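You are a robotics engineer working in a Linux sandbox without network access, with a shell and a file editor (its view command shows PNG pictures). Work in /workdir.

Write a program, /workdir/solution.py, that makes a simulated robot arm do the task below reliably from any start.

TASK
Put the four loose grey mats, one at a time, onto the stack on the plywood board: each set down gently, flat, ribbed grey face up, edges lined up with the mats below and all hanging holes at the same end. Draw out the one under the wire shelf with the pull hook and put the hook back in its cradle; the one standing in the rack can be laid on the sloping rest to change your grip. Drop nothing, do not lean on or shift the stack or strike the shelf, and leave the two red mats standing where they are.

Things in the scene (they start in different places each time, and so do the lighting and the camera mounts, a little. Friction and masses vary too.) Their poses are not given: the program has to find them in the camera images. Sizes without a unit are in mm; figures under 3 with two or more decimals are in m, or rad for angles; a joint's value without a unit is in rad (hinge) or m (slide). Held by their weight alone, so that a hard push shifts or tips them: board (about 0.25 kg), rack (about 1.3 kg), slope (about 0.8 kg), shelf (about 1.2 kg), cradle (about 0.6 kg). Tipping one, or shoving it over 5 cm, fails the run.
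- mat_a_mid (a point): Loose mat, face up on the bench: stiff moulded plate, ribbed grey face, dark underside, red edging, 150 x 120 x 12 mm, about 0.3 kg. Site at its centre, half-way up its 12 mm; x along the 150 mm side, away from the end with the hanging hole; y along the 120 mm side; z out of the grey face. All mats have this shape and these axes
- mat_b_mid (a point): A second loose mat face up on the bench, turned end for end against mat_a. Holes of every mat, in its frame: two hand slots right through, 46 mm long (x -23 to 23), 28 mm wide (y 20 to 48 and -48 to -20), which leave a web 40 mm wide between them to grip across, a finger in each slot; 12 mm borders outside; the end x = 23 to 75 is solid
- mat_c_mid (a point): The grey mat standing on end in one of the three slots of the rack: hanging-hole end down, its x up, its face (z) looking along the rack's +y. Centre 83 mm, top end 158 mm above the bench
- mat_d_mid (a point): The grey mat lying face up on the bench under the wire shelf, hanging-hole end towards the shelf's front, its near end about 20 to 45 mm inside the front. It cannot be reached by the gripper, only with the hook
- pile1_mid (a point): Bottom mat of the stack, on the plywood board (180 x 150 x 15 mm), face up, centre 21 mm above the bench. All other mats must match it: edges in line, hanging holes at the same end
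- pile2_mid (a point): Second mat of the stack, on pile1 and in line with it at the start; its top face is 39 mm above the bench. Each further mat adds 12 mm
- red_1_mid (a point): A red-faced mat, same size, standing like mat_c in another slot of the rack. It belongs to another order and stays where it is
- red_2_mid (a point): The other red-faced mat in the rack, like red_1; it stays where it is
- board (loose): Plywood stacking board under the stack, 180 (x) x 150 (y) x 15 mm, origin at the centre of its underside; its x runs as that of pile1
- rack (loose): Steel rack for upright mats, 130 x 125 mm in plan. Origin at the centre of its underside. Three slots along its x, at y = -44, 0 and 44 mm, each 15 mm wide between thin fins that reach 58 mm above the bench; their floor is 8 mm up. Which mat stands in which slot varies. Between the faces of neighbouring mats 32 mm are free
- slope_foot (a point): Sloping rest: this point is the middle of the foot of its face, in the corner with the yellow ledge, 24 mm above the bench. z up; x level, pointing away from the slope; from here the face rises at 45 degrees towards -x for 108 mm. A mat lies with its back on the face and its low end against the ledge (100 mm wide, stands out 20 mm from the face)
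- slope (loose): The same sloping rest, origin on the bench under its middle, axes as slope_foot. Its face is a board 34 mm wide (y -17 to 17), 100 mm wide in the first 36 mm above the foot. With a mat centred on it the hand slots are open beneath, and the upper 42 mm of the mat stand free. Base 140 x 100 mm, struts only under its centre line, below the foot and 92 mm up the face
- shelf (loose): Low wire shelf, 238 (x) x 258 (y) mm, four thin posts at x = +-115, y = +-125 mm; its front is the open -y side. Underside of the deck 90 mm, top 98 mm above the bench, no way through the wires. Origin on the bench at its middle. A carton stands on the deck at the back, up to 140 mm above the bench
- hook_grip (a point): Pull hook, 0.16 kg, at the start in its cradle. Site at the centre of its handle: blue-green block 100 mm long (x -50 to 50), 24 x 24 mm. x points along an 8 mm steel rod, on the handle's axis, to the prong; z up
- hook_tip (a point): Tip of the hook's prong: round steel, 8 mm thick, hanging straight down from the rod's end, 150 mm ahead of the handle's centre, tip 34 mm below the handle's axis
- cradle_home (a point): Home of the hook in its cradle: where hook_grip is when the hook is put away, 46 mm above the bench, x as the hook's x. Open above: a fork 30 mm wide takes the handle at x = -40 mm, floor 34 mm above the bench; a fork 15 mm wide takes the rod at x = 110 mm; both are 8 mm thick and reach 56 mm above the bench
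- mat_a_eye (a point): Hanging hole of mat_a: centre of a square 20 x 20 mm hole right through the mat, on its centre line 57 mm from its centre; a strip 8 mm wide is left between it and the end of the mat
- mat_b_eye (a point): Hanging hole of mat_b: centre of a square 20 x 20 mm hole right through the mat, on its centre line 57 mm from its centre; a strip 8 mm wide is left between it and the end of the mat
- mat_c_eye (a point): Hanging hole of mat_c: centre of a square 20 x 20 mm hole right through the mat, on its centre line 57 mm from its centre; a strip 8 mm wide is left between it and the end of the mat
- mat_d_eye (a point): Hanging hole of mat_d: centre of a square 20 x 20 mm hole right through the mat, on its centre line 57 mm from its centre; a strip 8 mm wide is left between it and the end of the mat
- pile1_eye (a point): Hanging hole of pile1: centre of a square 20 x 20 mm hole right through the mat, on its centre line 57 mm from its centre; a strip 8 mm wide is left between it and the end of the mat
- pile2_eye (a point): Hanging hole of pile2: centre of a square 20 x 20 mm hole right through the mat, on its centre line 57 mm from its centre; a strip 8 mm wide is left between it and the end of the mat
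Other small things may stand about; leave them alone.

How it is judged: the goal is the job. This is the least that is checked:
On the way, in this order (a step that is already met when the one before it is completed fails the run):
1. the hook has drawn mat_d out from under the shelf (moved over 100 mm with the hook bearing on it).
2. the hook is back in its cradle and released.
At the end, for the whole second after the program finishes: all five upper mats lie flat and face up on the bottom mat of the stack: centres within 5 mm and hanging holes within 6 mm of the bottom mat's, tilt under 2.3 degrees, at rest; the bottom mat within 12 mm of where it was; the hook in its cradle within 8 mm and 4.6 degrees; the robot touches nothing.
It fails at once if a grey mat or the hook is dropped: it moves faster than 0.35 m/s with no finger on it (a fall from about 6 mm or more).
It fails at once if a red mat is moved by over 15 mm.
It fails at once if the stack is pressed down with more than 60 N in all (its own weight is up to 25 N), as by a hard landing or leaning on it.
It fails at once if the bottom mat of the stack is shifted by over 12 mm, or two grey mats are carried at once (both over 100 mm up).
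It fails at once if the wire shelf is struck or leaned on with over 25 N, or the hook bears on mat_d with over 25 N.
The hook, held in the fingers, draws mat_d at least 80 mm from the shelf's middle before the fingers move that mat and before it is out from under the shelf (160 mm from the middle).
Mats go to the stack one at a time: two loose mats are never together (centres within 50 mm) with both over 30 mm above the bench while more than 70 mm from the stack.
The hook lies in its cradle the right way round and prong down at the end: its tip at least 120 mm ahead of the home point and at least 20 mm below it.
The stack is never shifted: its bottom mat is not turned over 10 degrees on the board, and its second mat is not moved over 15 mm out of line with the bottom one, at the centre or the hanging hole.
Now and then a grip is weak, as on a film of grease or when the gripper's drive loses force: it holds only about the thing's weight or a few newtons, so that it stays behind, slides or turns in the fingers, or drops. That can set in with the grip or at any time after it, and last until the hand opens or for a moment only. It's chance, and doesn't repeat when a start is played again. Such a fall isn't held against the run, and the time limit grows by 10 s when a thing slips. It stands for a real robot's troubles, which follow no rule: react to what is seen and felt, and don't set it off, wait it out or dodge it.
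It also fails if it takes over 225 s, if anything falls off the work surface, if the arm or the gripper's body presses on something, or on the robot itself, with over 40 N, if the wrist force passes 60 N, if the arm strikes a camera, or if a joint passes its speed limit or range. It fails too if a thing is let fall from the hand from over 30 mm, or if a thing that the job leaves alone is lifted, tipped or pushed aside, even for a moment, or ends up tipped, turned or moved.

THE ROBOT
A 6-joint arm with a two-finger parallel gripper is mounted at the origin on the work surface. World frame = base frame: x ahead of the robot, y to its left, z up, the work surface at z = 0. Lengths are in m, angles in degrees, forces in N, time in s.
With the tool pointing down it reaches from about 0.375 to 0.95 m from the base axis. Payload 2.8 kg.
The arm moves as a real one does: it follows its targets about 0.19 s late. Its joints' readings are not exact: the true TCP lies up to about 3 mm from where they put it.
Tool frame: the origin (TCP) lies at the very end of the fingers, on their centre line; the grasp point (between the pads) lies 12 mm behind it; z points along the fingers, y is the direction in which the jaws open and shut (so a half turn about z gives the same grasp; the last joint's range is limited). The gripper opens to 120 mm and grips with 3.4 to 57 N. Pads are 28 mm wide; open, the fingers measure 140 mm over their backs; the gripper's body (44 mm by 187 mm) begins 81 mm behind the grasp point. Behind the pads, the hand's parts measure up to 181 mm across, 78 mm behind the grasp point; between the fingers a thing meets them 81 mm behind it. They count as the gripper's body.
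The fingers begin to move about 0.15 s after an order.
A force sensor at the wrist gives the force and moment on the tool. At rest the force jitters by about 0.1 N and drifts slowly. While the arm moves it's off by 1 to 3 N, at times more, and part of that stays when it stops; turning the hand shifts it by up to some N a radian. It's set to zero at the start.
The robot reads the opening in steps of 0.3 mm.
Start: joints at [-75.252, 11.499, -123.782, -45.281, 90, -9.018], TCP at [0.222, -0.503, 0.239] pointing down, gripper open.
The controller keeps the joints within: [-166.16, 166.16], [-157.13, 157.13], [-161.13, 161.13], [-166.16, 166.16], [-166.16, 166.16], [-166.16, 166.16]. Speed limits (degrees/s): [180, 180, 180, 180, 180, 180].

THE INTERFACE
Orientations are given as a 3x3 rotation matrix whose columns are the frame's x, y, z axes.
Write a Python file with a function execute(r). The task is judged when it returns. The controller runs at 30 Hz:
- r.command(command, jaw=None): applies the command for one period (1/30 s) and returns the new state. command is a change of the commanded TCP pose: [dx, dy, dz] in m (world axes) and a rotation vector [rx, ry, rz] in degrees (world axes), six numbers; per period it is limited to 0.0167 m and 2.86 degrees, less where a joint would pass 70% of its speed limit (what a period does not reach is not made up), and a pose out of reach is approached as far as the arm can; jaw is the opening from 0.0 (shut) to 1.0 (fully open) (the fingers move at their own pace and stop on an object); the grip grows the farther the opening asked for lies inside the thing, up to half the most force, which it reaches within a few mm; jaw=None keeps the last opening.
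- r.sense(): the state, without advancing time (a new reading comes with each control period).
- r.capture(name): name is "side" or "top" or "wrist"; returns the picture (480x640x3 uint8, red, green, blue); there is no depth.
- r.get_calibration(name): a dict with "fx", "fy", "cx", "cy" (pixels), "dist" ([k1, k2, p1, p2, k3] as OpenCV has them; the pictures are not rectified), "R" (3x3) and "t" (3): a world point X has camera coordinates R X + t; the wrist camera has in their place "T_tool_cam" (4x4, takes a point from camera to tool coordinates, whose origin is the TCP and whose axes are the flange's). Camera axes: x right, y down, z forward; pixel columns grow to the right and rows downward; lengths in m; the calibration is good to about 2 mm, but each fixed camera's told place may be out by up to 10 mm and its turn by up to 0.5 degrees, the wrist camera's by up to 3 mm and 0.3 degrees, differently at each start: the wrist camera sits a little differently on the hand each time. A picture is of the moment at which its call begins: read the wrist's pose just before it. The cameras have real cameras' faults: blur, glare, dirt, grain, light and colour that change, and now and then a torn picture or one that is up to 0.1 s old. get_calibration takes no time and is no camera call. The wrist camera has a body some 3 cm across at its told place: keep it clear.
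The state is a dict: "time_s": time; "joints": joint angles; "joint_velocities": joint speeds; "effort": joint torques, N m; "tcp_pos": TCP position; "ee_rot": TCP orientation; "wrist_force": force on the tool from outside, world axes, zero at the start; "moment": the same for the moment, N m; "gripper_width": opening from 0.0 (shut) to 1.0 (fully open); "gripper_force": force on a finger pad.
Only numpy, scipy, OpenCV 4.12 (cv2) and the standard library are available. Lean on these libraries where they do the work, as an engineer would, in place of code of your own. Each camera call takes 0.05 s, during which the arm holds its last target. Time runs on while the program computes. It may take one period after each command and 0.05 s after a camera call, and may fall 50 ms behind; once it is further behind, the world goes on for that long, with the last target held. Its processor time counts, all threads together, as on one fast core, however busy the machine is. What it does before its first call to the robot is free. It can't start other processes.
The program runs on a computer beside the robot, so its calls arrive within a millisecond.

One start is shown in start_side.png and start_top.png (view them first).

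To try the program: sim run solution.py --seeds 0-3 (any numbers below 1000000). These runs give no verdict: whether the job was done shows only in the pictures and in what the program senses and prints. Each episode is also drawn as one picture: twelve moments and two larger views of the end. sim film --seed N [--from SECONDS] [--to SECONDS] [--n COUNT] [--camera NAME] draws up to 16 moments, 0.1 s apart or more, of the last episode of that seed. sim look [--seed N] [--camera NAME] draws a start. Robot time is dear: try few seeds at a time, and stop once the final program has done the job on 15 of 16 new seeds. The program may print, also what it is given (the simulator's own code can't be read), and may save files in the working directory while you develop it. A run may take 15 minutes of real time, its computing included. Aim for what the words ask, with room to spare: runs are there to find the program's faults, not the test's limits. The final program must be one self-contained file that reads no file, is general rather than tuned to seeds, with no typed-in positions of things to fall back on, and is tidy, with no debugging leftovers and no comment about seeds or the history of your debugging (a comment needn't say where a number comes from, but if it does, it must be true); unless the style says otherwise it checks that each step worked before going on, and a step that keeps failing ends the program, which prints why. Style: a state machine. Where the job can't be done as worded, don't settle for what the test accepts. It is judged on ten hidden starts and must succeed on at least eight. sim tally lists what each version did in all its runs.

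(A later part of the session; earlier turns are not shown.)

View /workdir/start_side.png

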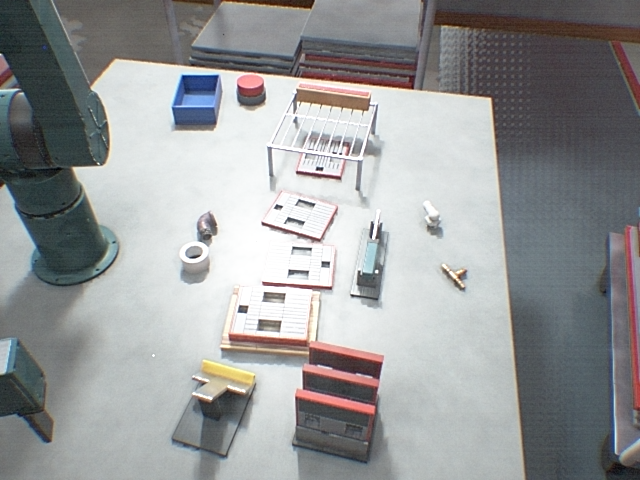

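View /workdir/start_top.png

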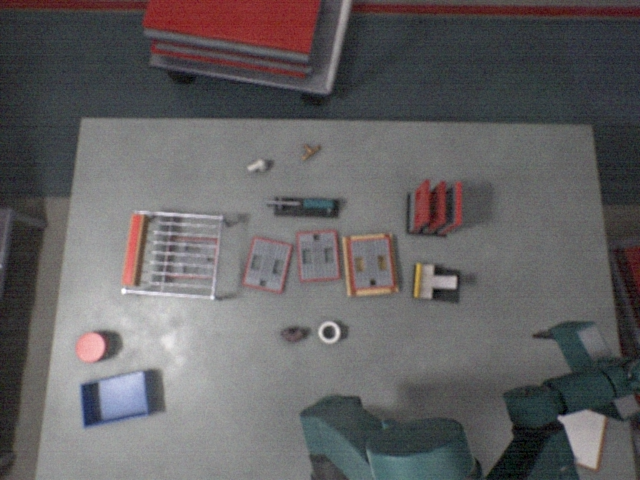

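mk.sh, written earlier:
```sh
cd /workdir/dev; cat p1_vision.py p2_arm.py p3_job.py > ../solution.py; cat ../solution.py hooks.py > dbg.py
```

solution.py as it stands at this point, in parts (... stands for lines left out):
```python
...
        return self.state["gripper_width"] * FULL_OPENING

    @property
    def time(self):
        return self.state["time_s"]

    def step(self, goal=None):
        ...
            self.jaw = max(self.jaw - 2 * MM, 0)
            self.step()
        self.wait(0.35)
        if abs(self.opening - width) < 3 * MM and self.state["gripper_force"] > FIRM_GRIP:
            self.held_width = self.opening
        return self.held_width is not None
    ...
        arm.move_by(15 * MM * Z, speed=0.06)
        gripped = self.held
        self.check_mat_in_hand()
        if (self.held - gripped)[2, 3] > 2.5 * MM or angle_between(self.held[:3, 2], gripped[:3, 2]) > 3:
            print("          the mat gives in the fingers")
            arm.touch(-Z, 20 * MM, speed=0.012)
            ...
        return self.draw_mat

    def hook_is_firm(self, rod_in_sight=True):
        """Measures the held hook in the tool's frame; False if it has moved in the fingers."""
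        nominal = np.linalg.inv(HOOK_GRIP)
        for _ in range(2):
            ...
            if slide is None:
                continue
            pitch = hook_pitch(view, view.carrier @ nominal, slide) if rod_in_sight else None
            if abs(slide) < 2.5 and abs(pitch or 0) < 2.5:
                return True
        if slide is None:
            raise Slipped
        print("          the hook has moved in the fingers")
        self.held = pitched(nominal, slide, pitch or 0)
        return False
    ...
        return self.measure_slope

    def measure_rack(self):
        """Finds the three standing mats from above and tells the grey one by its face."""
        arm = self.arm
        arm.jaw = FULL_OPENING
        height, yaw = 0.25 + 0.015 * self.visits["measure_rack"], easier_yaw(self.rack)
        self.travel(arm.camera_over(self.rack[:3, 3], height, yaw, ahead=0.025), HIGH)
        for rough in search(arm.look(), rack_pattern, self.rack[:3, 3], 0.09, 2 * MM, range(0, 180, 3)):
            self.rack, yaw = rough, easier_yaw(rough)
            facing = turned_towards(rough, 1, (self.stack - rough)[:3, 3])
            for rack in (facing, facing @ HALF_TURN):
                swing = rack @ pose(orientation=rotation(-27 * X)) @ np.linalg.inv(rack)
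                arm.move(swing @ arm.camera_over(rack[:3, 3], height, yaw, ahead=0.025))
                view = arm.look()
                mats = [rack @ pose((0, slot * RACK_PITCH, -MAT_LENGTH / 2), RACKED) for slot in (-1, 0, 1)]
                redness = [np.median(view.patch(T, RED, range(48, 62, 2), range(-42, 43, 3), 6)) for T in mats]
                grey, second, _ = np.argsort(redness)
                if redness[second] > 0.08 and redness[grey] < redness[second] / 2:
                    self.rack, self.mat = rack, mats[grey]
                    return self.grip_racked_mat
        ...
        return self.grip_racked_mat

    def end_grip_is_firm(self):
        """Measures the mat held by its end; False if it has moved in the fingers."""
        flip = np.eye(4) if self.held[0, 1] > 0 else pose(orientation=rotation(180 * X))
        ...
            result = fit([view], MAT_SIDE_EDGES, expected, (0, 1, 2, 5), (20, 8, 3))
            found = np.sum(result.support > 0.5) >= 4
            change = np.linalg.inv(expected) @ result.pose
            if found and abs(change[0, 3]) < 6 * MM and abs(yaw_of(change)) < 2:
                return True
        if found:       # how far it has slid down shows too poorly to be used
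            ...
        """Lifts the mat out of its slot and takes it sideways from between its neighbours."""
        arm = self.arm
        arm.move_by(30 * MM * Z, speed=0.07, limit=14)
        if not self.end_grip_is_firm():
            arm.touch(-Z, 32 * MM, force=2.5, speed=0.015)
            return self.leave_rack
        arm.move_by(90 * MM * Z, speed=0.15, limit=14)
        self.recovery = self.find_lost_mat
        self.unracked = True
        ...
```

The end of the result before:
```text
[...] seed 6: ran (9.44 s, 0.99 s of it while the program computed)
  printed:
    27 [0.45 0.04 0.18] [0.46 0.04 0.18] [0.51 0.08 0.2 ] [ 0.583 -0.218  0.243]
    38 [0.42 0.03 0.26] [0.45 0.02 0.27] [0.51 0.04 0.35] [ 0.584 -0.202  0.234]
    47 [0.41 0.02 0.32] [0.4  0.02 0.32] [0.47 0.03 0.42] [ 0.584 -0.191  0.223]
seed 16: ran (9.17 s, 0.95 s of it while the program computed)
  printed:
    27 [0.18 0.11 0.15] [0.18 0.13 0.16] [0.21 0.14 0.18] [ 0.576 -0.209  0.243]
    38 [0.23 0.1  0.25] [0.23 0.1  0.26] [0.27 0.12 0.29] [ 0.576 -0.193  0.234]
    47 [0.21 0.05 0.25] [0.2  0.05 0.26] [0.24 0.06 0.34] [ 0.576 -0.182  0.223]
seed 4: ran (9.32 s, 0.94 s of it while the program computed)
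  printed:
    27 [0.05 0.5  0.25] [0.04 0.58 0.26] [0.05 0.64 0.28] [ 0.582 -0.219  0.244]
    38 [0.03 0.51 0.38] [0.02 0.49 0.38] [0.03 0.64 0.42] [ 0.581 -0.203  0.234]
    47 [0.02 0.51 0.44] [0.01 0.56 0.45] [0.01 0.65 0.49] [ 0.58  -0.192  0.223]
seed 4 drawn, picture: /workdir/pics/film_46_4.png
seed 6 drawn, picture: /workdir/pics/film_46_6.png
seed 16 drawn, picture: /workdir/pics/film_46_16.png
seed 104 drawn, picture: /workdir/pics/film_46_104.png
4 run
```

```bash
cd /workdir/dev; python3 - <<'E'
s=open('p2_arm.py').read()
s=s.replace('''    @property
    def time(self):''','''    @property
    def grips_firmly(self):
        return self.state["gripper_force"] > FIRM_GRIP

    @property
    def time(self):''').replace('and self.state["gripper_force"] > FIRM_GRIP:','and self.grips_firmly:')
open('p2_arm.py','w').write(s)
s=open('p3_job.py').read()
s=s.replace("rotation(-27 * X)","rotation(-46 * X)")
s=s.replace('''                redness = [np.median(view.patch(T, RED, range(48, 62, 2), range(-42, 43, 3), 6)) for T in mats]''','''                redness = [np.percentile(view.patch(T, RED, range(56, 65, 2), range(-48, 49, 2), 6), 75)
                           for T in mats]''')
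s=s.replace("redness[second] > 0.08 and redness[grey] < redness[second] / 2","redness[second] > 0.12 and redness[grey] < redness[second] / 2")
s=s.replace('''tells the grey one by its face."""''','''tells the grey one by its face.

        The faces are seen well from the side: at a grazing angle they mirror their neighbours.
        """''')
s=s.replace('''        if (self.held - gripped)[2, 3] > 2.5 * MM or angle_between(self.held[:3, 2], gripped[:3, 2]) > 3:''','''        if (not arm.grips_firmly or (self.held - gripped)[2, 3] > 2.5 * MM
                or angle_between(self.held[:3, 2], gripped[:3, 2]) > 3):''')
s=s.replace("if found and abs(change[0, 3]) < 6 * MM and abs(yaw_of(change)) < 2:","if found and change[0, 3] > -6 * MM and abs(yaw_of(change)) < 2 and self.arm.grips_firmly:")
s=s.replace("if abs(slide) < 2.5 and abs(pitch or 0) < 2.5:","if abs(slide) < 2.5 and abs(pitch or 0) < 2.5 and self.arm.grips_firmly:")
s=s.replace("the hook has moved in the fingers","the hook gives in the fingers")
s=s.replace("False if it has moved in the fingers.","False if it is loose or has moved in the fingers.")
s=s.replace('''        if not self.end_grip_is_firm():
            arm.touch''','''        if not self.end_grip_is_firm() and self.visits["lift_from_rack"] < 3:
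            arm.touch''')
s=s.replace("arm.move_by(90 * MM * Z, speed=0.15, limit=14)","arm.move_by(90 * MM * Z, speed=0.18, limit=14)")
open('p3_job.py','w').write(s)
E
sh mk.sh; sed -n '/^class Job/,$p' ../solution.py | head -420; awk 'length>120' ../solution.py; python3 -m pyflakes ../solution.py 2>&1 | head -3
```

```bash
cd /workdir; sed -n '1,/^# -* the arm/p' solution.py
```

```text
class Job:
    """The state machine. A state is a method that returns the next state, or None at the end."""

    def __init__(self, robot):
        self.robot, self.arm = robot, Arm(robot)
        self.visits = Counter()
        self.recovery = None        # the state that deals with a slip or a bump just now
        # Poses on the bench, rough after the survey and measured closely before use.
        self.stack = self.top_mat = self.shelf = self.rack = self.ledge = self.slope = None
        self.hook = self.hook_home = self.shelf_mat = self.free_spot = None
        self.bench_mats = []        # loose mats still waiting on the bench
        self.mat = None             # the mat being worked on, where last seen
        self.held = None            # the pose, in the tool's frame, of the thing in the fingers
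        self.way_out = np.zeros(3)  # how far the mat must yet slide to be clear of the shelf
        self.aim = np.zeros(3)      # makes up for where earlier mats came to lie
        self.stacked = self.resets = 0
        self.bench_touched = self.drawn = self.unracked = False

    def run(self):
        state = self.survey
        while state:
            name = state.__name__
            print(f"{self.arm.time:6.1f} s  {name}")
            self.visits[name] += 1
            if self.visits[name] > MAX_VISITS:
                raise Failure(f"step '{name}' keeps failing")
            try:
                state = state()
            except (Slipped, Bumped) as trouble:
                print(f"          {type(trouble).__name__.lower()}")
                if self.recovery is None:
                    raise Failure(f"the hand met something in step '{name}'") from None
                state = self.recovery

    def choose(self):
        """Picks the next piece of work."""
        self.visits.clear()
        self.resets, self.recovery = 0, None
        if self.bench_mats:
            # A mat that needs a change of grip waits until the other has made room.
            self.bench_mats.sort(key=lambda T: (not self.plan_grip(T)[1], distance(T, self.stack)))
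            self.mat = self.bench_mats.pop(0)
            return self.grip_mat
        if not self.drawn:
            return self.measure_shelf_mat
        if not self.unracked:
            return self.measure_slope
        return self.finish

    def finish(self):
        self.arm.rise_to(HIGH)
        self.arm.settle()

    # ------------------------------------------------------------ shared moves

    @property
    def next_place(self):
        """Where the next mat belongs."""
        return shifted(self.stack, (self.stacked + 1) * MAT_THICKNESS * Z)

    @property
    def slope_place(self):
        """Where a mat lies on the sloping rest."""
        return self.slope @ pose(MAT_LENGTH / 2 * SLOPE_UP + MAT_THICKNESS / 2 * SLOPE_OUT, ON_SLOPE)

    @property
    def carried(self):
        """Where the thing in the fingers is being taken."""
        return self.arm.goal @ self.held

    def carry(self, target, speed=0.25, **options):
        self.arm.move(target @ np.linalg.inv(self.held), speed, **options)

    def travel(self, target, height=TRAVEL_HEIGHT):
        """Moves the empty hand to a target without crossing the bench below a height."""
        arm = self.arm
        if distance(arm.goal, target) > 0.03:
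            arm.rise_to(height)
            arm.move(shifted(target, max(0, height - target[2, 3]) * Z))
        if not np.allclose(arm.goal, target, atol=1e-4):
            arm.move(target)

    def let_go(self, opening):
        """After a slip or a bump: opens the fingers and backs the hand away along them."""
        arm = self.arm
        self.recovery = arm.held_width = None
        arm.wait(0.3)
        arm.open_to(opening)
        arm.move(arm.goal @ pose(-35 * MM * Z), speed=0.08)

    # ------------------------------------------------------------ getting to know the bench

    def survey(self):
        """Finds everything roughly in the top camera."""
        c = self.robot.get_calibration("top")
        picture = np.median([self.robot.capture("top") for _ in range(3)], axis=0).astype(np.uint8)
        view = View(Camera(c), picture, np.linalg.inv(pose(c["t"], c["R"])))

        def find(pattern, height, near=(), avoid=(), count=1):
            def allowed(T):
                return (in_reach(T) and all(distance(T, B) > 0.1 for B in avoid)
                        and (not near or any(distance(T, B) < 0.48 for B in near)))

            return search(view, pattern, (0.55, 0, height), 0.68, 4 * MM, range(0, 180, 6), count, allowed)

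        def wood(T):
            return np.nanmean(view.patch(T, YELLOW, range(-87, 88, 3), range(-72, 73, 3), 0))

        mats = find(mat_pattern, MAT_THICKNESS, count=5)
        clearest = mats[:3]
        rack = find(rack_pattern, RACK_TOP, clearest, clearest)
        carton = find(carton_pattern, CARTON_TOP, clearest, clearest + rack)
        mats = [T for T in mats if all(distance(T, B) > 0.24 for B in carton)][:3]
        ledge = find(ledge_pattern, LEDGE_TOP, mats, mats + rack + carton)
        hook = find(handle_pattern, HOOK_HOME_Z + HANDLE / 2, mats)
        if not (rack and carton and ledge and hook and len(mats) == 3):
            return self.survey
        self.rack, self.ledge, carton, hook = rack[0], ledge[0], carton[0], hook[0]
        *mats, stack = sorted(mats, key=wood)
        self.stack = levelled(stack, FIRST_STACK_TOP - MAT_THICKNESS / 2)
        self.bench_mats = [levelled(T, MAT_THICKNESS / 2) for T in mats]
        self.shelf = levelled(turned_towards(carton, 1, (carton - stack)[:3, 3]), 0) @ pose(-CARTON_Y * Y)
        self.hook = levelled(turned_towards(hook, 0, self.shelf[:3, 1]), HOOK_HOME_Z)
        # Where the two loose mats lie there will be room to turn one; keep that spot off the cradle.
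        spot = (mats[0] + mats[1])[:3, 3] / 2
        aside = (spot - hook[:3, 3]) @ hook[:3, 1]
        self.free_spot = pose(spot + np.sign(aside) * max(0, 0.16 - abs(aside)) * hook[:3, 1])
        return self.calibrate

    def calibrate(self):
        """Measures the stack and the wrist camera's mount from views all round the stack."""
        arm, views = self.arm, []
        for turn, height in ((-80, 0.21), (0, 0.15), (80, 0.14)):
            arm.move(tool_pose((*self.stack[:2, 3], height), easier_yaw(self.stack) + turn))
            views.append(arm.look(pause=0.3))
        rough = find_level_mat(views[0], self.stack)
        if rough is None:
            return self.calibrate
        mount, stack = calibrate_mount(views, rough)
        for view in views:
            view.mount = mount
        if (np.linalg.norm((mount - arm.mount)[:3, 3]) > 10 * MM
                or not all(rim_found(fit([view], MAT_EDGES, stack, FLAT, (3,))) for view in views)):
            return self.calibrate
        arm.mount = mount
        self.stack = self.top_mat = stack
        return self.measure_bench_mats

    def measure_bench_mats(self):
        """Tells which way round the two loose mats lie."""
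        arm = self.arm
        between = np.mean(self.bench_mats, axis=0)[:3, 3]
        height = 0.17 + 0.02 * self.visits["measure_bench_mats"]
        self.travel(arm.camera_over(between, height, easier_yaw(self.bench_mats[0]), ahead=0.05))
        view = arm.look()
        mats = [find_level_mat(view, T) for T in self.bench_mats]
        if any(T is None for T in mats):
            return self.measure_bench_mats
        self.bench_mats = mats
        return self.choose

    # ------------------------------------------------------------ a mat by its hand slots

    def plan_grip(self, mat):
        """The grip for a mat, and whether the last joint can take it to the stack in that grip."""
        def cost(grip):
            here, there = last_joint(mat @ grip), last_joint(self.next_place @ grip)
            return abs(here) > LAST_JOINT_LIMIT, abs(there) > LAST_JOINT_LIMIT, abs(here) + abs(here - there)

        grip = min((WEB_GRIP, WEB_GRIP @ HALF_TURN), key=cost)
        return grip, not any(cost(grip)[:2])

    def measure_mat(self, guess, grip=None, pause=0):
        """Looks at a mat square on and returns its pose, or None if it is not where guessed."""
        arm = self.arm
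        arm.jaw = SLOT_OPENING
        grip = self.plan_grip(guess)[0] if grip is None else grip
        for step_back in (np.zeros(3), (-28 * MM, 0, -25 * MM)):
            self.travel(guess @ grip @ pose(step_back - LOOK_HEIGHT * Z))
            view = arm.look(pause)
            result = fit([view], MAT_EDGES, guess, FREE, (16, 7, 3))
            if rim_found(result, 0.4, sides=4):
                if tilt_of(result.pose) < 1.5:
                    result = fit([view], MAT_EDGES, levelled(result.pose), UPRIGHT, (3,))
                mat = right_way_round(view, result.pose)
                if mat is not None:
                    return mat
        return None

    def grip_mat(self):
        """Puts a finger into each slot and closes on the web."""
        arm = self.arm
        self.recovery = self.find_lost_mat
        mat = self.measure_mat(self.mat)
        if mat is None:
            return self.find_lost_mat
        on_bench = tilt_of(mat) < 1.5 and mat[2, 3] < MAT_THICKNESS
        self.mat = levelled(mat, MAT_THICKNESS / 2) if on_bench else mat
        grip = self.plan_grip(self.mat)[0]
        target = self.mat @ grip
        arm.move(target @ pose(-17 * MM * Z))
        arm.settle(2 * MM)
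        if on_bench and not self.bench_touched:
            arm.move(target @ pose(-4 * MM * Z), speed=0.04, limit=8)
            self.touch_bench()
        arm.move(target, speed=0.03, limit=8)
        arm.wait(0.1)
        if not arm.close_on(WEB):
            self.let_go(SLOT_OPENING)
            return self.grip_mat
        self.held = np.linalg.inv(grip)
        return self.lift_mat

    def touch_bench(self):
        """Feels for the bench, to part the arm's height error from that of the camera's mount."""
        arm = self.arm
        arm.settle()
        if not arm.touch(-Z, 11 * MM):
            raise Failure("the fingers do not meet the bench where it should be")
        error = -arm.pose[2, 3]
        arm.height_error += error
        arm.goal = shifted(arm.goal, error * Z)
        arm.mount = pose(error * Z) @ arm.mount
        self.bench_touched = True
        arm.move_by(4 * MM * Z)
        arm.wait(0.25)

    def check_mat_in_hand(self):
        """Measures the held mat in the tool's frame; raises Slipped if it is not in the fingers."""
        for _ in range(2):
            view = self.arm.look()
            result = fit([view], MAT_EDGES, view.carrier @ self.held, BETWEEN_PADS, (24, 10, 5, 3))
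            held = np.linalg.inv(view.carrier) @ result.pose
            if rim_found(result, 0.4) and abs(held[2, 3]) < 10 * MM and angle_between(held[:3, 2], -Z) < 20:
                self.held = held
                return
        raise Slipped

    def lift_mat(self):
        """Lifts the mat clear, and brings it level to where there is room to turn it."""
        arm, direct = self.arm, self.plan_grip(self.mat)[1]
        if self.way_out.any():
            arm.move_by(5 * MM * Z, speed=0.05)
            arm.move_by(self.way_out, speed=0.1)
            self.mat, self.way_out = shifted(self.mat, self.way_out), np.zeros(3)
        arm.move_by(15 * MM * Z, speed=0.06)
        gripped = self.held
        self.check_mat_in_hand()
        if (not arm.grips_firmly or (self.held - gripped)[2, 3] > 2.5 * MM
                or angle_between(self.held[:3, 2], gripped[:3, 2]) > 3):
            print("          the mat gives in the fingers")
            arm.touch(-Z, 20 * MM, speed=0.012)
            self.let_go(SLOT_OPENING)
            return self.grip_mat

        mat = self.carried
        height = max(mat[2, 3], self.next_place[2, 3] + 12 * MM) + 45 * MM * np.sin(np.radians(tilt_of(mat)))
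        turning = not direct or abs(wrap(yaw_of(mat) - yaw_of(self.stack))) > 25
        spot = self.free_spot if turning else mat
        if direct and distance(mat, self.rack) < 0.25 and distance(mat, self.stack) > 0.1:
            spot = shifted(mat, 35 * MM * unit((mat - self.rack)[:3, 3] * (1, 1, 0)))
        in_the_open = not self.bench_mats and distance(mat, self.free_spot) < 0.13 and tilt_of(mat) < 3
        if direct or not in_the_open:
            arm.move_by((height - mat[2, 3]) * Z, speed=0.15)
        if turning or tilt_of(mat) > 3:
            above = level_pose(*spot[:2, 3], self.carried[2, 3], yaw_of(mat))
            if spot is self.free_spot:
                self.carry(self.turned_to(above, last_joint(arm.goal)))
            if direct:
                self.carry(self.turned_to(above, last_joint(self.next_place @ np.linalg.inv(self.held))))
        return self.stack_mat if direct else self.turn_mat

    def turned_to(self, mat, joint):
        """A level pose for the held mat, turned so that the last joint stands at an angle."""
        now = last_joint(mat @ np.linalg.inv(self.held))
        return level_pose(*mat[:3, 3], yaw_of(mat) + now - joint)

    def set_down(self, mat):
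        """Lowers the held mat to a pose until it is borne, and lets go."""
        arm = self.arm
        self.carry(shifted(mat, 3 * MM * Z), speed=0.03, limit=8)
        arm.settle(0.7 * MM)
        if not arm.touch(-Z, 8 * MM):
            raise Slipped
        self.mat = arm.pose @ self.held
        arm.open_to(SLOT_OPENING)
        arm.move_by(20 * MM * Z, speed=0.07)

    def turn_mat(self):
        """Lays the mat down askew, so that the last joint can reach the grip the other way round."""
        self.carry(self.turned_to(levelled(self.carried), np.copysign(50, last_joint(self.arm.goal))))
        self.check_mat_in_hand()
        self.set_down(levelled(self.carried, MAT_THICKNESS / 2))
        return self.grip_mat

    def stack_mat(self):
        """Brings the mat over the stack, lines it up and sets it down."""
        target = shifted(self.next_place, self.aim)
        height = max(self.carried[2, 3], target[2, 3] + 12 * MM)
        self.carry(levelled(target, height))
        if height > target[2, 3] + 20 * MM:
            self.carry(shifted(target, 12 * MM * Z), speed=0.15)
        self.check_mat_in_hand()
        self.set_down(target)
        return self.check_stack

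    def check_stack(self):
        """Looks at the mat just set down; has it set down again if it is out of line."""
        target = self.next_place
        grip = turned_towards(self.mat @ WEB_GRIP, 0, self.arm.goal[:3, 0])
        mat = self.measure_mat(self.mat, np.linalg.inv(self.mat) @ grip, pause=0.2)
        if mat is None:
            return self.find_lost_mat
        error, offset = misalignment(mat, target), (mat - target)[:3, 3]
        print(f"          out of line by {error / MM:.1f} mm")
        if error < 4 * MM:
            self.aim = np.clip(self.aim - 0.7 * offset * (1, 1, 0), -3 * MM, 3 * MM)
        if tilt_of(mat) < 1.5 and abs(offset[2]) < 5 * MM and error < IN_LINE + min(self.resets, 2) * 0.6 * MM:
            self.stacked += 1
            self.top_mat = levelled(mat, target[2, 3])
            return self.choose
        self.mat = mat
        self.resets += 1
        return self.grip_mat

    def find_lost_mat(self):
        """Looks from above for a mat that slipped or is not where it was thought to be."""
        arm = self.arm
        last = arm.pose
        self.let_go(min(SLOT_OPENING, arm.opening + 40 * MM))
        arm.rise_to(HIGH)
        arm.jaw = FULL_OPENING
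        outlooks = [tool_pose((*T[:2, 3], 0.28), np.degrees(np.arctan2(T[1, 3], T[0, 3])))
                    for T in (last, self.stack, self.free_spot)]
        if self.unracked:
            outlooks.insert(1, self.slope_place @ self.plan_grip(self.slope_place)[0] @ pose(-0.2 * Z))
        for outlook in outlooks:
            arm.move(outlook)
            mat = self.stray_mat(arm.look())
            if mat is not None:
                self.mat = mat
                return self.grip_mat if clearance(mat[:3, 3], self.stack) < 40 * MM else self.remeasure_stack
        if self.unracked:
            return self.measure_rack
        raise Failure("the mat is nowhere to be seen face up")

    def stray_mat(self, view):
        """The face-up mat in the view that is none of those whose place is known, or None."""
        known = self.bench_mats + [self.top_mat]
        level = [shifted(T, -MAT_THICKNESS / 2 * Z)
                 for z in (MAT_THICKNESS, self.next_place[2, 3] + MAT_THICKNESS / 2)
                 for T in search(view, mat_pattern, (*view.carrier[:2, 3], z), 0.2, 3 * MM, range(0, 180, 5), 3)]
        best, best_support = None, 0
        for rough in list(rim_candidates(view)) + level:
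            result = fit([view], MAT_EDGES, rough, FREE)
            T = right_way_round(view, result.pose) if rim_found(result) else None
            if (T is None or tilt_of(T) > 55 or not 0 < T[2, 3] < 0.13
                    or any(misalignment(T, B) < 0.02 and abs((T - B)[2, 3]) < 6 * MM for B in known)
                    or (not self.drawn and distance(T, self.shelf) < 0.1)):
                continue
            if np.nansum(result.support) > best_support:
                best, best_support = T, np.nansum(result.support)
        return best

    def remeasure_stack(self):
        """A falling mat may have nudged the stack: follows it if so."""
        if distance(self.mat, self.stack) < 0.25:
            self.arm.rise_to(HIGH)
            top = self.measure_mat(self.top_mat, pause=0.2)
            if top is not None and misalignment(top, self.top_mat) > 1.5 * MM:
                top = levelled(top, self.top_mat[2, 3])
                self.stack, self.top_mat = top @ np.linalg.inv(self.top_mat) @ self.stack, top
        return self.grip_mat

    # ------------------------------------------------------------ the mat under the shelf

    def measure_shelf_mat(self):
        """Finds the mat through the shelf's wires, from two sides so that no wire hides an edge."""
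        arm = self.arm
        self.recovery = None
        inward = yaw_of(self.shelf) + 90
        if self.shelf_mat is None:
            guess = level_pose(*apply(self.shelf, -20 * MM * Y)[:2], MAT_THICKNESS / 2, inward)
            radius = 0.045 + 0.015 * self.visits["measure_shelf_mat"]
        else:
            guess, radius = self.shelf_mat @ pose(-0.08 * X), 0.14
        arm.jaw = FULL_OPENING
        views, swing = [], 0.01 + 0.008 * self.visits["measure_shelf_mat"]
        for side in (-1, 1):
            over = apply(guess, side * swing * Y)
            self.travel(arm.camera_over(over, 0.13 + radius, inward, ahead=radius / 2), 0.17)
            views.append(arm.look())
        for view in views:
            for rough in search(view, mat_pattern, guess[:3, 3] + MAT_THICKNESS / 2 * Z, radius, 2 * MM,
                                inward + np.arange(-18, 19, 3)):
                result = fit(views, MAT_EDGES, levelled(rough, guess[2, 3]), UPRIGHT, (6, 4, 3))
                if rim_found(result, 0.3) and result.support[NEAR_END] > 0.3:
                    self.mat = levelled(result.pose, guess[2, 3])
                    self.shelf_mat = self.mat if self.shelf_mat is None else self.shelf_mat
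                    return self.check_draw if self.drawn_by(self.mat) > MAT_REACHABLE else self.grip_hook
        return self.measure_shelf_mat

    def drawn_by(self, mat):
        return (self.shelf_mat - mat)[:3, 3] @ self.shelf_mat[:3, 0]

    def measure_hook(self):
        """Looks straight down on the handle; returns the hook's pose, or None."""
        arm, hook = self.arm, self.hook
        arm.jaw = FULL_OPENING
        for attempt in range(4):
            self.travel(arm.camera_over(hook[:3, 3], 0.15 + 0.015 * attempt, yaw_of(hook), ahead=0.05), 0.14)
            view = arm.look()
            fits = [fit([view], HANDLE_EDGES, levelled(rough @ pose(6 * MM * X), 0) @ lying, FLAT)
                    for lying in [pose(HOOK_HOME_Z * Z)] + [HOOK_ON_BENCH] * (self.hook_home is not None)
                    for rough in search(view, handle_pattern, (*hook[:2, 3], lying[2, 3] + HANDLE / 2), 0.04,
                                        1.5 * MM, yaw_of(hook) + np.arange(-15, 16, 3))]
            if not fits:
                continue
            result = max(fits, key=lambda f: np.nansum(f.support) + 2 * self.in_cradle(f.pose))
            hook = result.pose
```

```text
"""Stack four grey mats: two from the bench, one from under the shelf, one from the rack.

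The top camera gives a rough plan of the bench. The wrist camera, whose mount is
calibrated on the stack, measures each thing by fitting its edges. A state machine
(class Job) does the work; each state checks its result and names the next state.
Lengths are in m and angles in degrees unless a name or comment says otherwise.
"""
from collections import Counter, namedtuple

import cv2
import numpy as np
from scipy.ndimage import map_coordinates
from scipy.optimize import least_squares
from scipy.spatial.transform import Rotation

MM = 0.001
X, Y, Z = np.eye(3)

MAT_LENGTH, MAT_WIDTH, MAT_THICKNESS = 150 * MM, 120 * MM, 12 * MM
EDGING = 4.0            # mm, width of the red band round a mat's face
EYE_X = -57 * MM
FIRST_STACK_TOP = 39 * MM
RACK_TOP, RACK_PITCH = 158 * MM, 44 * MM
SLOPE_FOOT_Z, LEDGE_TOP = 24 * MM, 35 * MM
HOOK_HOME_Z = 46 * MM
HOOK_TIP = np.array([150, 0, -34]) * MM
HANDLE_COLOUR_END = 38  # mm; a dark collar covers the rest of the handle
HOOK_BALANCE = 24 * MM  # where along the handle the hook is gripped, near its centre of mass
CARTON_TOP, CARTON_Y = 140 * MM, 100 * MM    # its y in the shelf's frame


# ---------------------------------------------------------------- geometry

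def rotation(vector):
    return cv2.Rodrigues(np.radians(np.asarray(vector, float)))[0]


def pose(position=(0, 0, 0), orientation=np.eye(3)):
    T = np.eye(4)
    T[:3, :3], T[:3, 3] = orientation, position
    return T


def level_pose(x, y, z, yaw):
    return pose((x, y, z), rotation(yaw * Z))


def apply(T, points):
    return np.asarray(points) @ T[:3, :3].T + T[:3, 3]


def shifted(T, offset):
    """T moved by an offset in world axes."""
    return pose(offset) @ T


def yaw_of(T):
    return np.degrees(np.arctan2(T[1, 0], T[0, 0]))


def wrap(angle):
    return (angle + 180) % 360 - 180


def angle_between(a, b):
    return np.degrees(np.arccos(np.clip(a @ b, -1, 1)))


def unit(v):
    return v / np.linalg.norm(v)


def distance(A, B):
    """Horizontal distance between two poses."""
    return np.linalg.norm(A[:2, 3] - B[:2, 3])


HALF_TURN = pose(orientation=rotation(180 * Z))


# ---------------------------------------------------------------- pictures

RED, YELLOW, TEAL, LIGHT = range(4)


class Camera:
    """Intrinsics of one camera; turns its pictures into undistorted colour channels."""

    def __init__(self, calibration):
        c = calibration
        self.K = np.array([[c["fx"], 0, c["cx"]], [0, c["fy"], c["cy"]], [0, 0, 1]])
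        self.maps = cv2.initUndistortRectifyMap(
            self.K, np.asarray(c["dist"], float), None, self.K, (640, 480), cv2.CV_32FC1)

    def channels(self, picture):
        """Redness, yellowness, tealness and brightness, with the bench taken as neutral grey."""
        rgb = cv2.remap(picture, *self.maps, cv2.INTER_LINEAR, borderMode=cv2.BORDER_REPLICATE)
        rgb = cv2.GaussianBlur(rgb.astype(np.float32), (0, 0), 0.7)
        sample = rgb[:400:8, ::8].reshape(-1, 3) + 1
        tint = sample / sample.mean(axis=1, keepdims=True)
        neutral = (np.ptp(tint, axis=1) < 0.5) & (sample.min(axis=1) >= np.median(sample.min(axis=1)))
        white = np.median(sample[neutral] if neutral.any() else sample, axis=0)
        r, g, b = (plane / w for plane, w in zip(cv2.split(rgb), white))
        return cv2.merge([r - g - np.maximum(g - b, 0), np.minimum(r, g) - b,
                          np.minimum(g, b) - r - 0.5 * np.abs(g - b), (r + g + b) / 3])


class View:
    """One picture with the place of its camera: carrier (the tool or the world) times mount."""

    def __init__(self, camera, picture, mount, carrier=np.eye(4), clear=None):
        self.K, self.mount, self.carrier = camera.K, mount, carrier
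        self.channels = camera.channels(picture)
        self.clear = np.ones((480, 640), np.uint8) if clear is None else clear
        self.colours = np.maximum(self.channels, 0) / (self.channels[..., LIGHT:] + 0.25)
        self.colours[..., LIGHT] = self.channels[..., LIGHT]
        self.colours *= self.clear[..., None]

    @property
    def place(self):
        return self.carrier @ self.mount

    def project(self, points, mount=None):
        place = self.place if mount is None else self.carrier @ mount
        q = (points - place[:3, 3]) @ place[:3, :3] @ self.K.T
        return q[..., :2] / np.maximum(q[..., 2:], 1e-3)

    def sees(self, pixels):
        u, v = np.moveaxis(np.round(pixels).astype(int), -1, 0)
        inside = (u >= 2) & (u < 638) & (v >= 2) & (v < 478)
        return inside & (self.clear[np.clip(v, 0, 479), np.clip(u, 0, 639)] > 0)

    def rectify(self, T, half, step, image=None):
        """The x-y plane of T, 2 * half + 1 cells square, x along the columns and y along the rows."""
        M = np.linalg.inv(self.place) @ T
        cells = np.array([[step, 0, -half * step], [0, step, -half * step], [0, 0, 1]])
        return cv2.warpPerspective(self.colours if image is None else image,
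                                   self.K @ M[:3, [0, 1, 3]] @ cells, (2 * half + 1,) * 2,
                                   flags=cv2.INTER_LINEAR | cv2.WARP_INVERSE_MAP)

    def patch(self, T, channel, xs, ys, z):
        """Values of a channel on a grid (mm, in frame T); NaN where it is out of sight."""
        gx, gy = np.meshgrid(xs, ys)
        pixels = self.project(apply(T, np.stack([gx, gy, np.full(gx.shape, z)], -1) * MM))
        values = map_coordinates(self.colours[..., channel], [pixels[..., 1], pixels[..., 0]], order=1)
        return np.where(self.sees(pixels), values, np.nan)


def hand_mask(K, mount, opening):
    """1 where the wrist camera sees past the fingers and the gripper's body."""
    clear = np.ones((480, 640), np.uint8)
    to_camera = np.linalg.inv(mount)
    inner = opening / 2 / MM
    for side in (-1, 1):
        finger = [(x, side * (inner + y), z) for x in (-16, 15)
                  for y, z in ((-2, 1), (10, 1), (-2, -80), (16, -80))]
        knuckle = [(x, side * (inner + y), z) for x in (-20, 19) for y in (-4, 40) for z in (-82, -95)]
        for corners in (finger, knuckle):
            q = apply(to_camera, np.array(corners) * MM) @ K.T
            cv2.fillConvexPoly(clear, cv2.convexHull((q[:, :2] / q[:, 2:]).astype(np.int32)), 0)
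    q = K @ apply(to_camera, np.array([21, 0, -93]) * MM)
    clear[int(q[1] / q[2]):] = 0
    return clear


# ---------------------------------------------------------------- rough search
# A pattern scores a place from box(channel, x0, x1, y0, y1): the mean colour of a
# rectangle, in mm, in the frame of the thing looked for.

def geometric_mean(parts):
    return np.prod([np.maximum(p, 0.002) for p in parts], axis=0) ** np.float32(1 / len(parts))


def mat_pattern(box):
    sides = []
    for s in (-1, 1):
        sides.append(box(RED, 69 * s, 77 * s, -50, 50) - box(RED, 52 * s, 62 * s, -45, 45))
        for t in (-1, 1):
            sides.append(box(RED, 0, 65 * t, 54 * s, 62 * s) - box(RED, 0, 58 * t, 37 * s, 47 * s))
    return geometric_mean([side / (1 + 4 * np.abs(side)) for side in sides]) - box(RED, -55, 55, -42, 42) / 2


def ledge_pattern(box):
    bar = np.minimum(box(YELLOW, -10, 10, -48, 0), box(YELLOW, -10, 10, 0, 48))
    beyond = np.maximum(box(YELLOW, -10, 10, -75, -55), box(YELLOW, -10, 10, 55, 75))
    return bar - beyond - box(YELLOW, 14, 24, -48, 48) - box(RED, -30, 30, -50, 50)


def handle_pattern(box):
    bar = np.minimum(box(TEAL, -44, 0, -11, 11), box(TEAL, 0, 44, -11, 11))
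    beside = np.maximum(box(TEAL, -44, 44, -36, -20), box(TEAL, -44, 44, 20, 36))
    return bar - beside - box(TEAL, -66, -50, -11, 11) / 2 - box(TEAL, 50, 66, -11, 11) / 2


def rack_pattern(box):
    bars = [box(RED, 0, 58 * s, y - 6, y + 6) for y in (-44, 0, 44) for s in (-1, 1)]
    around = box(RED, -58, 58, 54, 64) + box(RED, -58, 58, -64, -54)
    return geometric_mean(bars) - around / 4 - box(YELLOW, -58, 58, -50, 50)


def carton_pattern(box):
    def warm(*rectangle):
        return box(RED, *rectangle) + box(YELLOW, *rectangle)

    bar = geometric_mean([warm(x, x + 45, y, y + 20) for x in (-90, -45, 0, 45) for y in (-20, 0)])
    return bar - np.maximum(warm(-90, 90, 50, 70), warm(-90, 90, -70, -50))


PATTERN_REACH = 96 * MM


def search(view, pattern, centre, radius, step, yaws, count=1, allowed=None):
    """The best places (level poses, at the height of centre) for a pattern, best first."""
    n, border = int(radius / step), int(PATTERN_REACH / step) + 2
    size = 2 * n + 1
    grid = np.stack(np.meshgrid(*[np.arange(-n, n + 1) * step] * 2), -1)
    found = []
    for yaw in yaws:
        frame = level_pose(*centre, yaw)
        planes, means = cv2.split(view.rectify(frame, n + border, step)), {}

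        def box(channel, x0, x1, y0, y1):
            (x0, x1), (y0, y1) = sorted((x0, x1)), sorted((y0, y1))
            w, h = (int((b - a) * MM / step / 2) * 2 + 1 for a, b in ((x0, x1), (y0, y1)))
            if (channel, w, h) not in means:
                means[channel, w, h] = cv2.blur(planes[channel], (w, h))
            u, v = (border + round((a + b) / 2 * MM / step) for a, b in ((x0, x1), (y0, y1)))
            return means[channel, w, h][v:v + size, u:u + size]

        score = np.float32(pattern(box))
        rows, columns = np.nonzero((score == cv2.dilate(score, np.ones((9, 9)))) & (score > 0.004))
        points = grid[rows, columns] @ frame[:2, :2].T + frame[:2, 3]
        found += [(s, p, yaw) for s, p in zip(score[rows, columns], points)]
    best = []
    for _, p, yaw in sorted(found, key=lambda f: -f[0]):
        T = level_pose(*p, centre[2], yaw)
        if (allowed is None or allowed(T)) and all(distance(T, B) > 0.07 for B in best):
            best.append(T)
            if len(best) == count:
                break
    return best


# ---------------------------------------------------------------- edge fitting

# Sample points on a thing's edges. Across an edge, along `inward`, `channel` rises
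# (or just changes, if it is LIGHT). `group` numbers the straight edge a point is on.
Edges = namedtuple("Edges", "points along inward channel group")
Fit = namedtuple("Fit", "pose support")     # support: the share found of each edge, NaN if out of sight
# The axes (see nudged) along which a fit may move a thing.
FLAT, UPRIGHT, BETWEEN_PADS, FREE = (0, 1, 5), (0, 1, 2, 5), (0, 1, 2, 4, 5), (0, 1, 2, 3, 4, 5)


def edges(lines):
    """Edges from (start, end, inward, channel) in mm."""
    parts = []
    for group, (a, b, inward, channel) in enumerate(lines):
        a, b = np.array(a) * MM, np.array(b) * MM
        n = max(6, int(np.linalg.norm(b - a) / (4 * MM)))
        parts.append((np.linspace(a, b, n), np.tile(unit(b - a), (n, 1)), np.tile(inward, (n, 1)),
                      np.full(n, channel), np.full(n, group)))
    return Edges(*map(np.concatenate, zip(*parts)))


RIM_X, RIM_Y = 75 - EDGING, 60 - EDGING
MAT_EDGES = edges([((3 - RIM_X, s * RIM_Y, 6), (RIM_X - 3, s * RIM_Y, 6), s * Y, RED) for s in (-1, 1)]
                  + [((s * RIM_X, 3 - RIM_Y, 6), (s * RIM_X, RIM_Y - 3, 6), s * X, RED) for s in (-1, 1)])
NEAR_END = 2    # the edge of MAT_EDGES at the hanging hole

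MAT_END_EDGES = edges([((75, -56, s * 6), (75, 56, s * 6), -s * Z, RED) for s in (-1, 1)]
                      + [((75, s * 60, -4), (75, s * 60, 4), -s * Y, RED) for s in (-1, 1)])

# The narrow side of a mat gripped by its top end, as the wrist camera sees it (side y = +60).
MAT_SIDE_EDGES = edges([((75, 24, s * 6.15), (75, 58, s * 6.15), -s * Z, RED) for s in (-1, 1)]
                       + [((-70, 60, s * 6.15), (70, 60, s * 6.15), -s * Z, RED) for s in (-1, 1)]
                       + [((-75, 60, -4), (-75, 60, 4), -Y, RED)])

SLOPE_UP, SLOPE_OUT = unit(Z - X), unit(Z + X)


def on_slope(up, y, out):
    return up * SLOPE_UP + y * Y + out * SLOPE_OUT


SLOPE_EDGES = edges(
    [(on_slope(-6, -47, 20), on_slope(-6, 47, 20), -X, YELLOW)]
    + [(on_slope(0, s * 50, 4), on_slope(0, s * 50, 20), -s * Y, YELLOW) for s in (-1, 1)]
    + [(on_slope(42, s * 17, 0), on_slope(104, s * 17, 0), Y, LIGHT) for s in (-1, 1)]
    + [(on_slope(8, s * 50, 0), on_slope(33, s * 50, 0), Y, LIGHT) for s in (-1, 1)])

HANDLE_EDGES = edges([((-46, s * 12, 11), (35, s * 12, 11), -s * Y, TEAL) for s in (-1, 1)]
                     + [((HANDLE_COLOUR_END, -9, 12), (HANDLE_COLOUR_END, 9, 12), -X, TEAL),
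                        ((-50, -9, 11), (-50, 9, 11), X, TEAL)])


def find_edges(view, model, T, reach):
    """Looks across each model edge for the edge in the picture, up to `reach` pixels away.

    Returns the pixels found, the normals there, which points were found, and which are in sight.
    """
    points = apply(T, model.points)
    pixels = view.project(points)
    along = view.project(points + model.along @ T[:3, :3].T * MM) - pixels
    inward = view.project(points + model.inward @ T[:3, :3].T * MM) - pixels
    along /= np.linalg.norm(along, axis=1, keepdims=True) + 1e-9
    normal = along[:, ::-1] * (1, -1)
    normal *= np.where(np.sum(normal * inward, axis=1) < 0, -1, 1)[:, None]
    offsets = np.arange(-reach - 2, reach + 3)
    line = pixels[:, None] + offsets[None, :, None] * normal[:, None]
    rows = np.arange(len(points))
    profile = 0
    for side in (-1.5, 0, 1.5):
        where = np.float32(np.clip(line + side * along[:, None], -10, 1000))
        profile = profile + cv2.remap(view.channels, where, None, cv2.INTER_LINEAR)[rows, :, model.channel] / 3
    rise = profile[:, 2:] - profile[:, :-2]
    rise = np.where(model.channel[:, None] == LIGHT, np.abs(rise) / 2, rise)
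    rise *= view.sees(line[:, 2:]) & view.sees(line[:, :-2])
    peak = (rise[:, 1:-1] >= rise[:, :-2]) & (rise[:, 1:-1] > rise[:, 2:])
    k = np.argmax(rise[:, 1:-1] * peak * np.exp(-0.5 * (offsets[2:-2] / reach) ** 2), axis=1) + 1
    a, b, c = rise[rows, k - 1], rise[rows, k], rise[rows, k + 1]
    shift = offsets[k + 1] + np.clip(0.5 * (a - c) / np.minimum(a - 2 * b + c, -1e-6), -0.5, 0.5)
    in_sight = view.sees(pixels - 2 * normal) & view.sees(pixels + 2 * normal)
    return pixels + shift[:, None] * normal, normal, in_sight & peak[rows, k - 1] & (b > 0.03), in_sight


def nudged(T, change, axes):
    """T moved along and turned about some of its own axes (0-2 in mm, 3-5 in degrees)."""
    full = np.zeros(6)
    full[list(axes)] = change
    return T @ pose(full[:3] * MM, rotation(full[3:]))


def edge_errors(view, model, T, found, mount=None):
    target, normal, hit, _ = found
    return np.sum((view.project(apply(T, model.points[hit]), mount) - target[hit]) * normal[hit], axis=1)


def fit(views, model, T, axes, reaches=(9, 5, 3)):
    """Moves T along the given axes until the model's edges lie on those in the views."""
    for reach in reaches:
        found = [find_edges(v, model, T, reach) for v in views]

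        def errors(change):
            moved = nudged(T, change, axes)
            return np.concatenate([edge_errors(v, model, moved, f) for v, f in zip(views, found)]
                                  + [0.05 * change])

        T = nudged(T, least_squares(errors, np.zeros(len(axes)), loss="cauchy", f_scale=reach / 5,
                                    max_nfev=8, xtol=1e-3, ftol=1e-3).x, axes)
    good, seen = np.zeros((2, model.group[-1] + 1))
    for v in views:
        _, _, hit, in_sight = found = find_edges(v, model, T, 3)
        np.add.at(good, model.group[hit], np.abs(edge_errors(v, model, T, found)) < 1.2)
        np.add.at(seen, model.group, in_sight)
    return Fit(T, np.where(seen >= 4, good / np.maximum(seen, 1), np.nan))


def calibrate_mount(views, T):
    """The wrist camera's mount and the pose of a level mat that best explain several views of it."""
    told = views[0].mount
    trust = np.array([0.5, 0.5, 0.5, 5, 5, 5])
    change = np.zeros(6)
    for _ in range(2):
        fits = [fit([v], MAT_EDGES, T, UPRIGHT).pose for v in views]
        found = [find_edges(v, MAT_EDGES, F, 3) for v, F in zip(views, fits)]

        def errors(p):
            mount, mat = nudged(told, p[:6], FREE), nudged(T, p[6:], FLAT)
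            return np.concatenate([edge_errors(v, MAT_EDGES, mat, f, mount) for v, f in zip(views, found)]
                                  + [trust * p[:6]])

        p = least_squares(errors, np.r_[change, 0, 0, 0], loss="soft_l1", max_nfev=20).x
        change, T = p[:6], nudged(T, p[6:], FLAT)
    return nudged(told, change, FREE), T


def rim_found(result, share=0.5, sides=3):
    """Whether a fit of MAT_EDGES rests on enough of the rim."""
    return np.sum(result.support >= share) >= sides and not np.any(result.support < share / 3)


def rib_contrast(view, T):
    """How much darker the ribs are than the face on the +x end of a mat (the hole's end has none)."""
    ribs = np.array([-45, -34, -23, 23, 34, 45])
    on, left, right = (view.patch(T, LIGHT, range(51, 66, 2), ribs + dy, 6) for dy in (0, -4.5, 4.5))
    contrast = 1 - on / np.maximum(np.minimum(left, right), 0.02)
    contrast = contrast[np.isfinite(contrast)]
    return np.median(contrast) if contrast.size >= 8 else np.nan


def right_way_round(view, T):
    """T or its half turn, whichever has x pointing away from the hole; None if no ribs show."""
    ahead, behind = rib_contrast(view, T), rib_contrast(view, T @ HALF_TURN)
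    if not abs(ahead - behind) > 0.05:
        return None
    return T if ahead > behind else T @ HALF_TURN


def rim_candidates(view):
    """Poses, at any tilt, of mats that would explain the four-sided patches enclosed by red."""
    red = cv2.dilate(np.uint8(view.colours[..., RED] > 0.08), np.ones((3, 3)))
    contours, tree = cv2.findContours(red, cv2.RETR_CCOMP, cv2.CHAIN_APPROX_SIMPLE)
    rim = np.array([(RIM_X, RIM_Y, 0), (RIM_X, -RIM_Y, 0), (-RIM_X, -RIM_Y, 0), (-RIM_X, RIM_Y, 0)]) * MM
    for contour, links in zip(contours, tree[0] if contours else ()):
        hull = cv2.convexHull(contour, clockwise=False)
        if links[3] < 0 or cv2.contourArea(hull) < 2500 or len(hull) < 4:
            continue
        corners = cv2.approxPolyN(hull, 4).reshape(-1, 2).astype(float)
        for first in range(2 if len(corners) == 4 else 0):
            _, turns, moves, errors = cv2.solvePnPGeneric(
                rim, np.roll(corners, first, axis=0), view.K, None, flags=cv2.SOLVEPNP_IPPE)
            for turn, move, error in zip(turns, moves, errors):
                T = view.place @ pose(move.ravel(), cv2.Rodrigues(turn)[0])
                if T[:3, 2] @ (view.place[:3, 3] - T[:3, 3]) < 0:
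                    T = T @ pose(orientation=rotation(180 * X))
                if error[0] < 4:
                    yield T @ pose(-MAT_THICKNESS / 2 * Z)


def hook_slide(view, hook):
    """How far (mm) the handle's coloured part ends ahead of where a pose puts it; None if there is none."""
    xs = np.arange(10, 72, 0.5)
    teal = np.nan_to_num(view.patch(hook, TEAL, xs, np.arange(-6, 7, 2), 12)).mean(axis=0)
    fall = teal[:-6] - teal[6:]
    if fall.max() < 0.025:
        return None
    strong = np.maximum(fall - fall.max() / 2, 0) * (np.abs(np.arange(len(fall)) - fall.argmax()) < 8)
    return np.average(xs[3:-3], weights=strong) - HANDLE_COLOUR_END


def hook_pitch(view, hook, slide):
    """How far the held hook is turned tip down, going by where the rod ends; None if that does not show."""
    along = view.patch(pitched(hook, slide, 0), LIGHT, np.arange(150, 157, 0.5), np.arange(-2, 2.1), 4)
    if np.abs(along[:, 3:] - along[:, :-3]).mean(axis=0).max() > 0.05:
        return 0.0
    pitches = np.arange(-14, 24, 0.25)
    across = np.array([(153.5, y, 4) for y in np.arange(-6, 6.1, 0.5)]) * MM
    pixels = view.project(np.array([apply(pitched(hook, slide, p), across) for p in pitches]))
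    light = map_coordinates(view.channels[..., LIGHT], [pixels[..., 1], pixels[..., 0]], order=1, mode="nearest")
    bench = np.linspace(light[:, :3].mean(axis=1), light[:, -3:].mean(axis=1), light.shape[1], axis=1)
    rod = np.log(np.abs(light - bench).mean(axis=1) + 0.02)
    rise = np.convolve(rod, np.r_[np.ones(10), 0, -np.ones(10)] / 10, "valid")
    return pitches[10 + rise.argmax()] if rise.max() > 0.35 else None


def pitched(hook, slide, pitch):
    """The hook turned tip down about the place where it is gripped, and slid along itself (mm)."""
    return hook @ pose(HOOK_BALANCE * X, rotation(pitch * Y)) @ pose((slide * MM - HOOK_BALANCE) * X)


# ---------------------------------------------------------------- the arm
```

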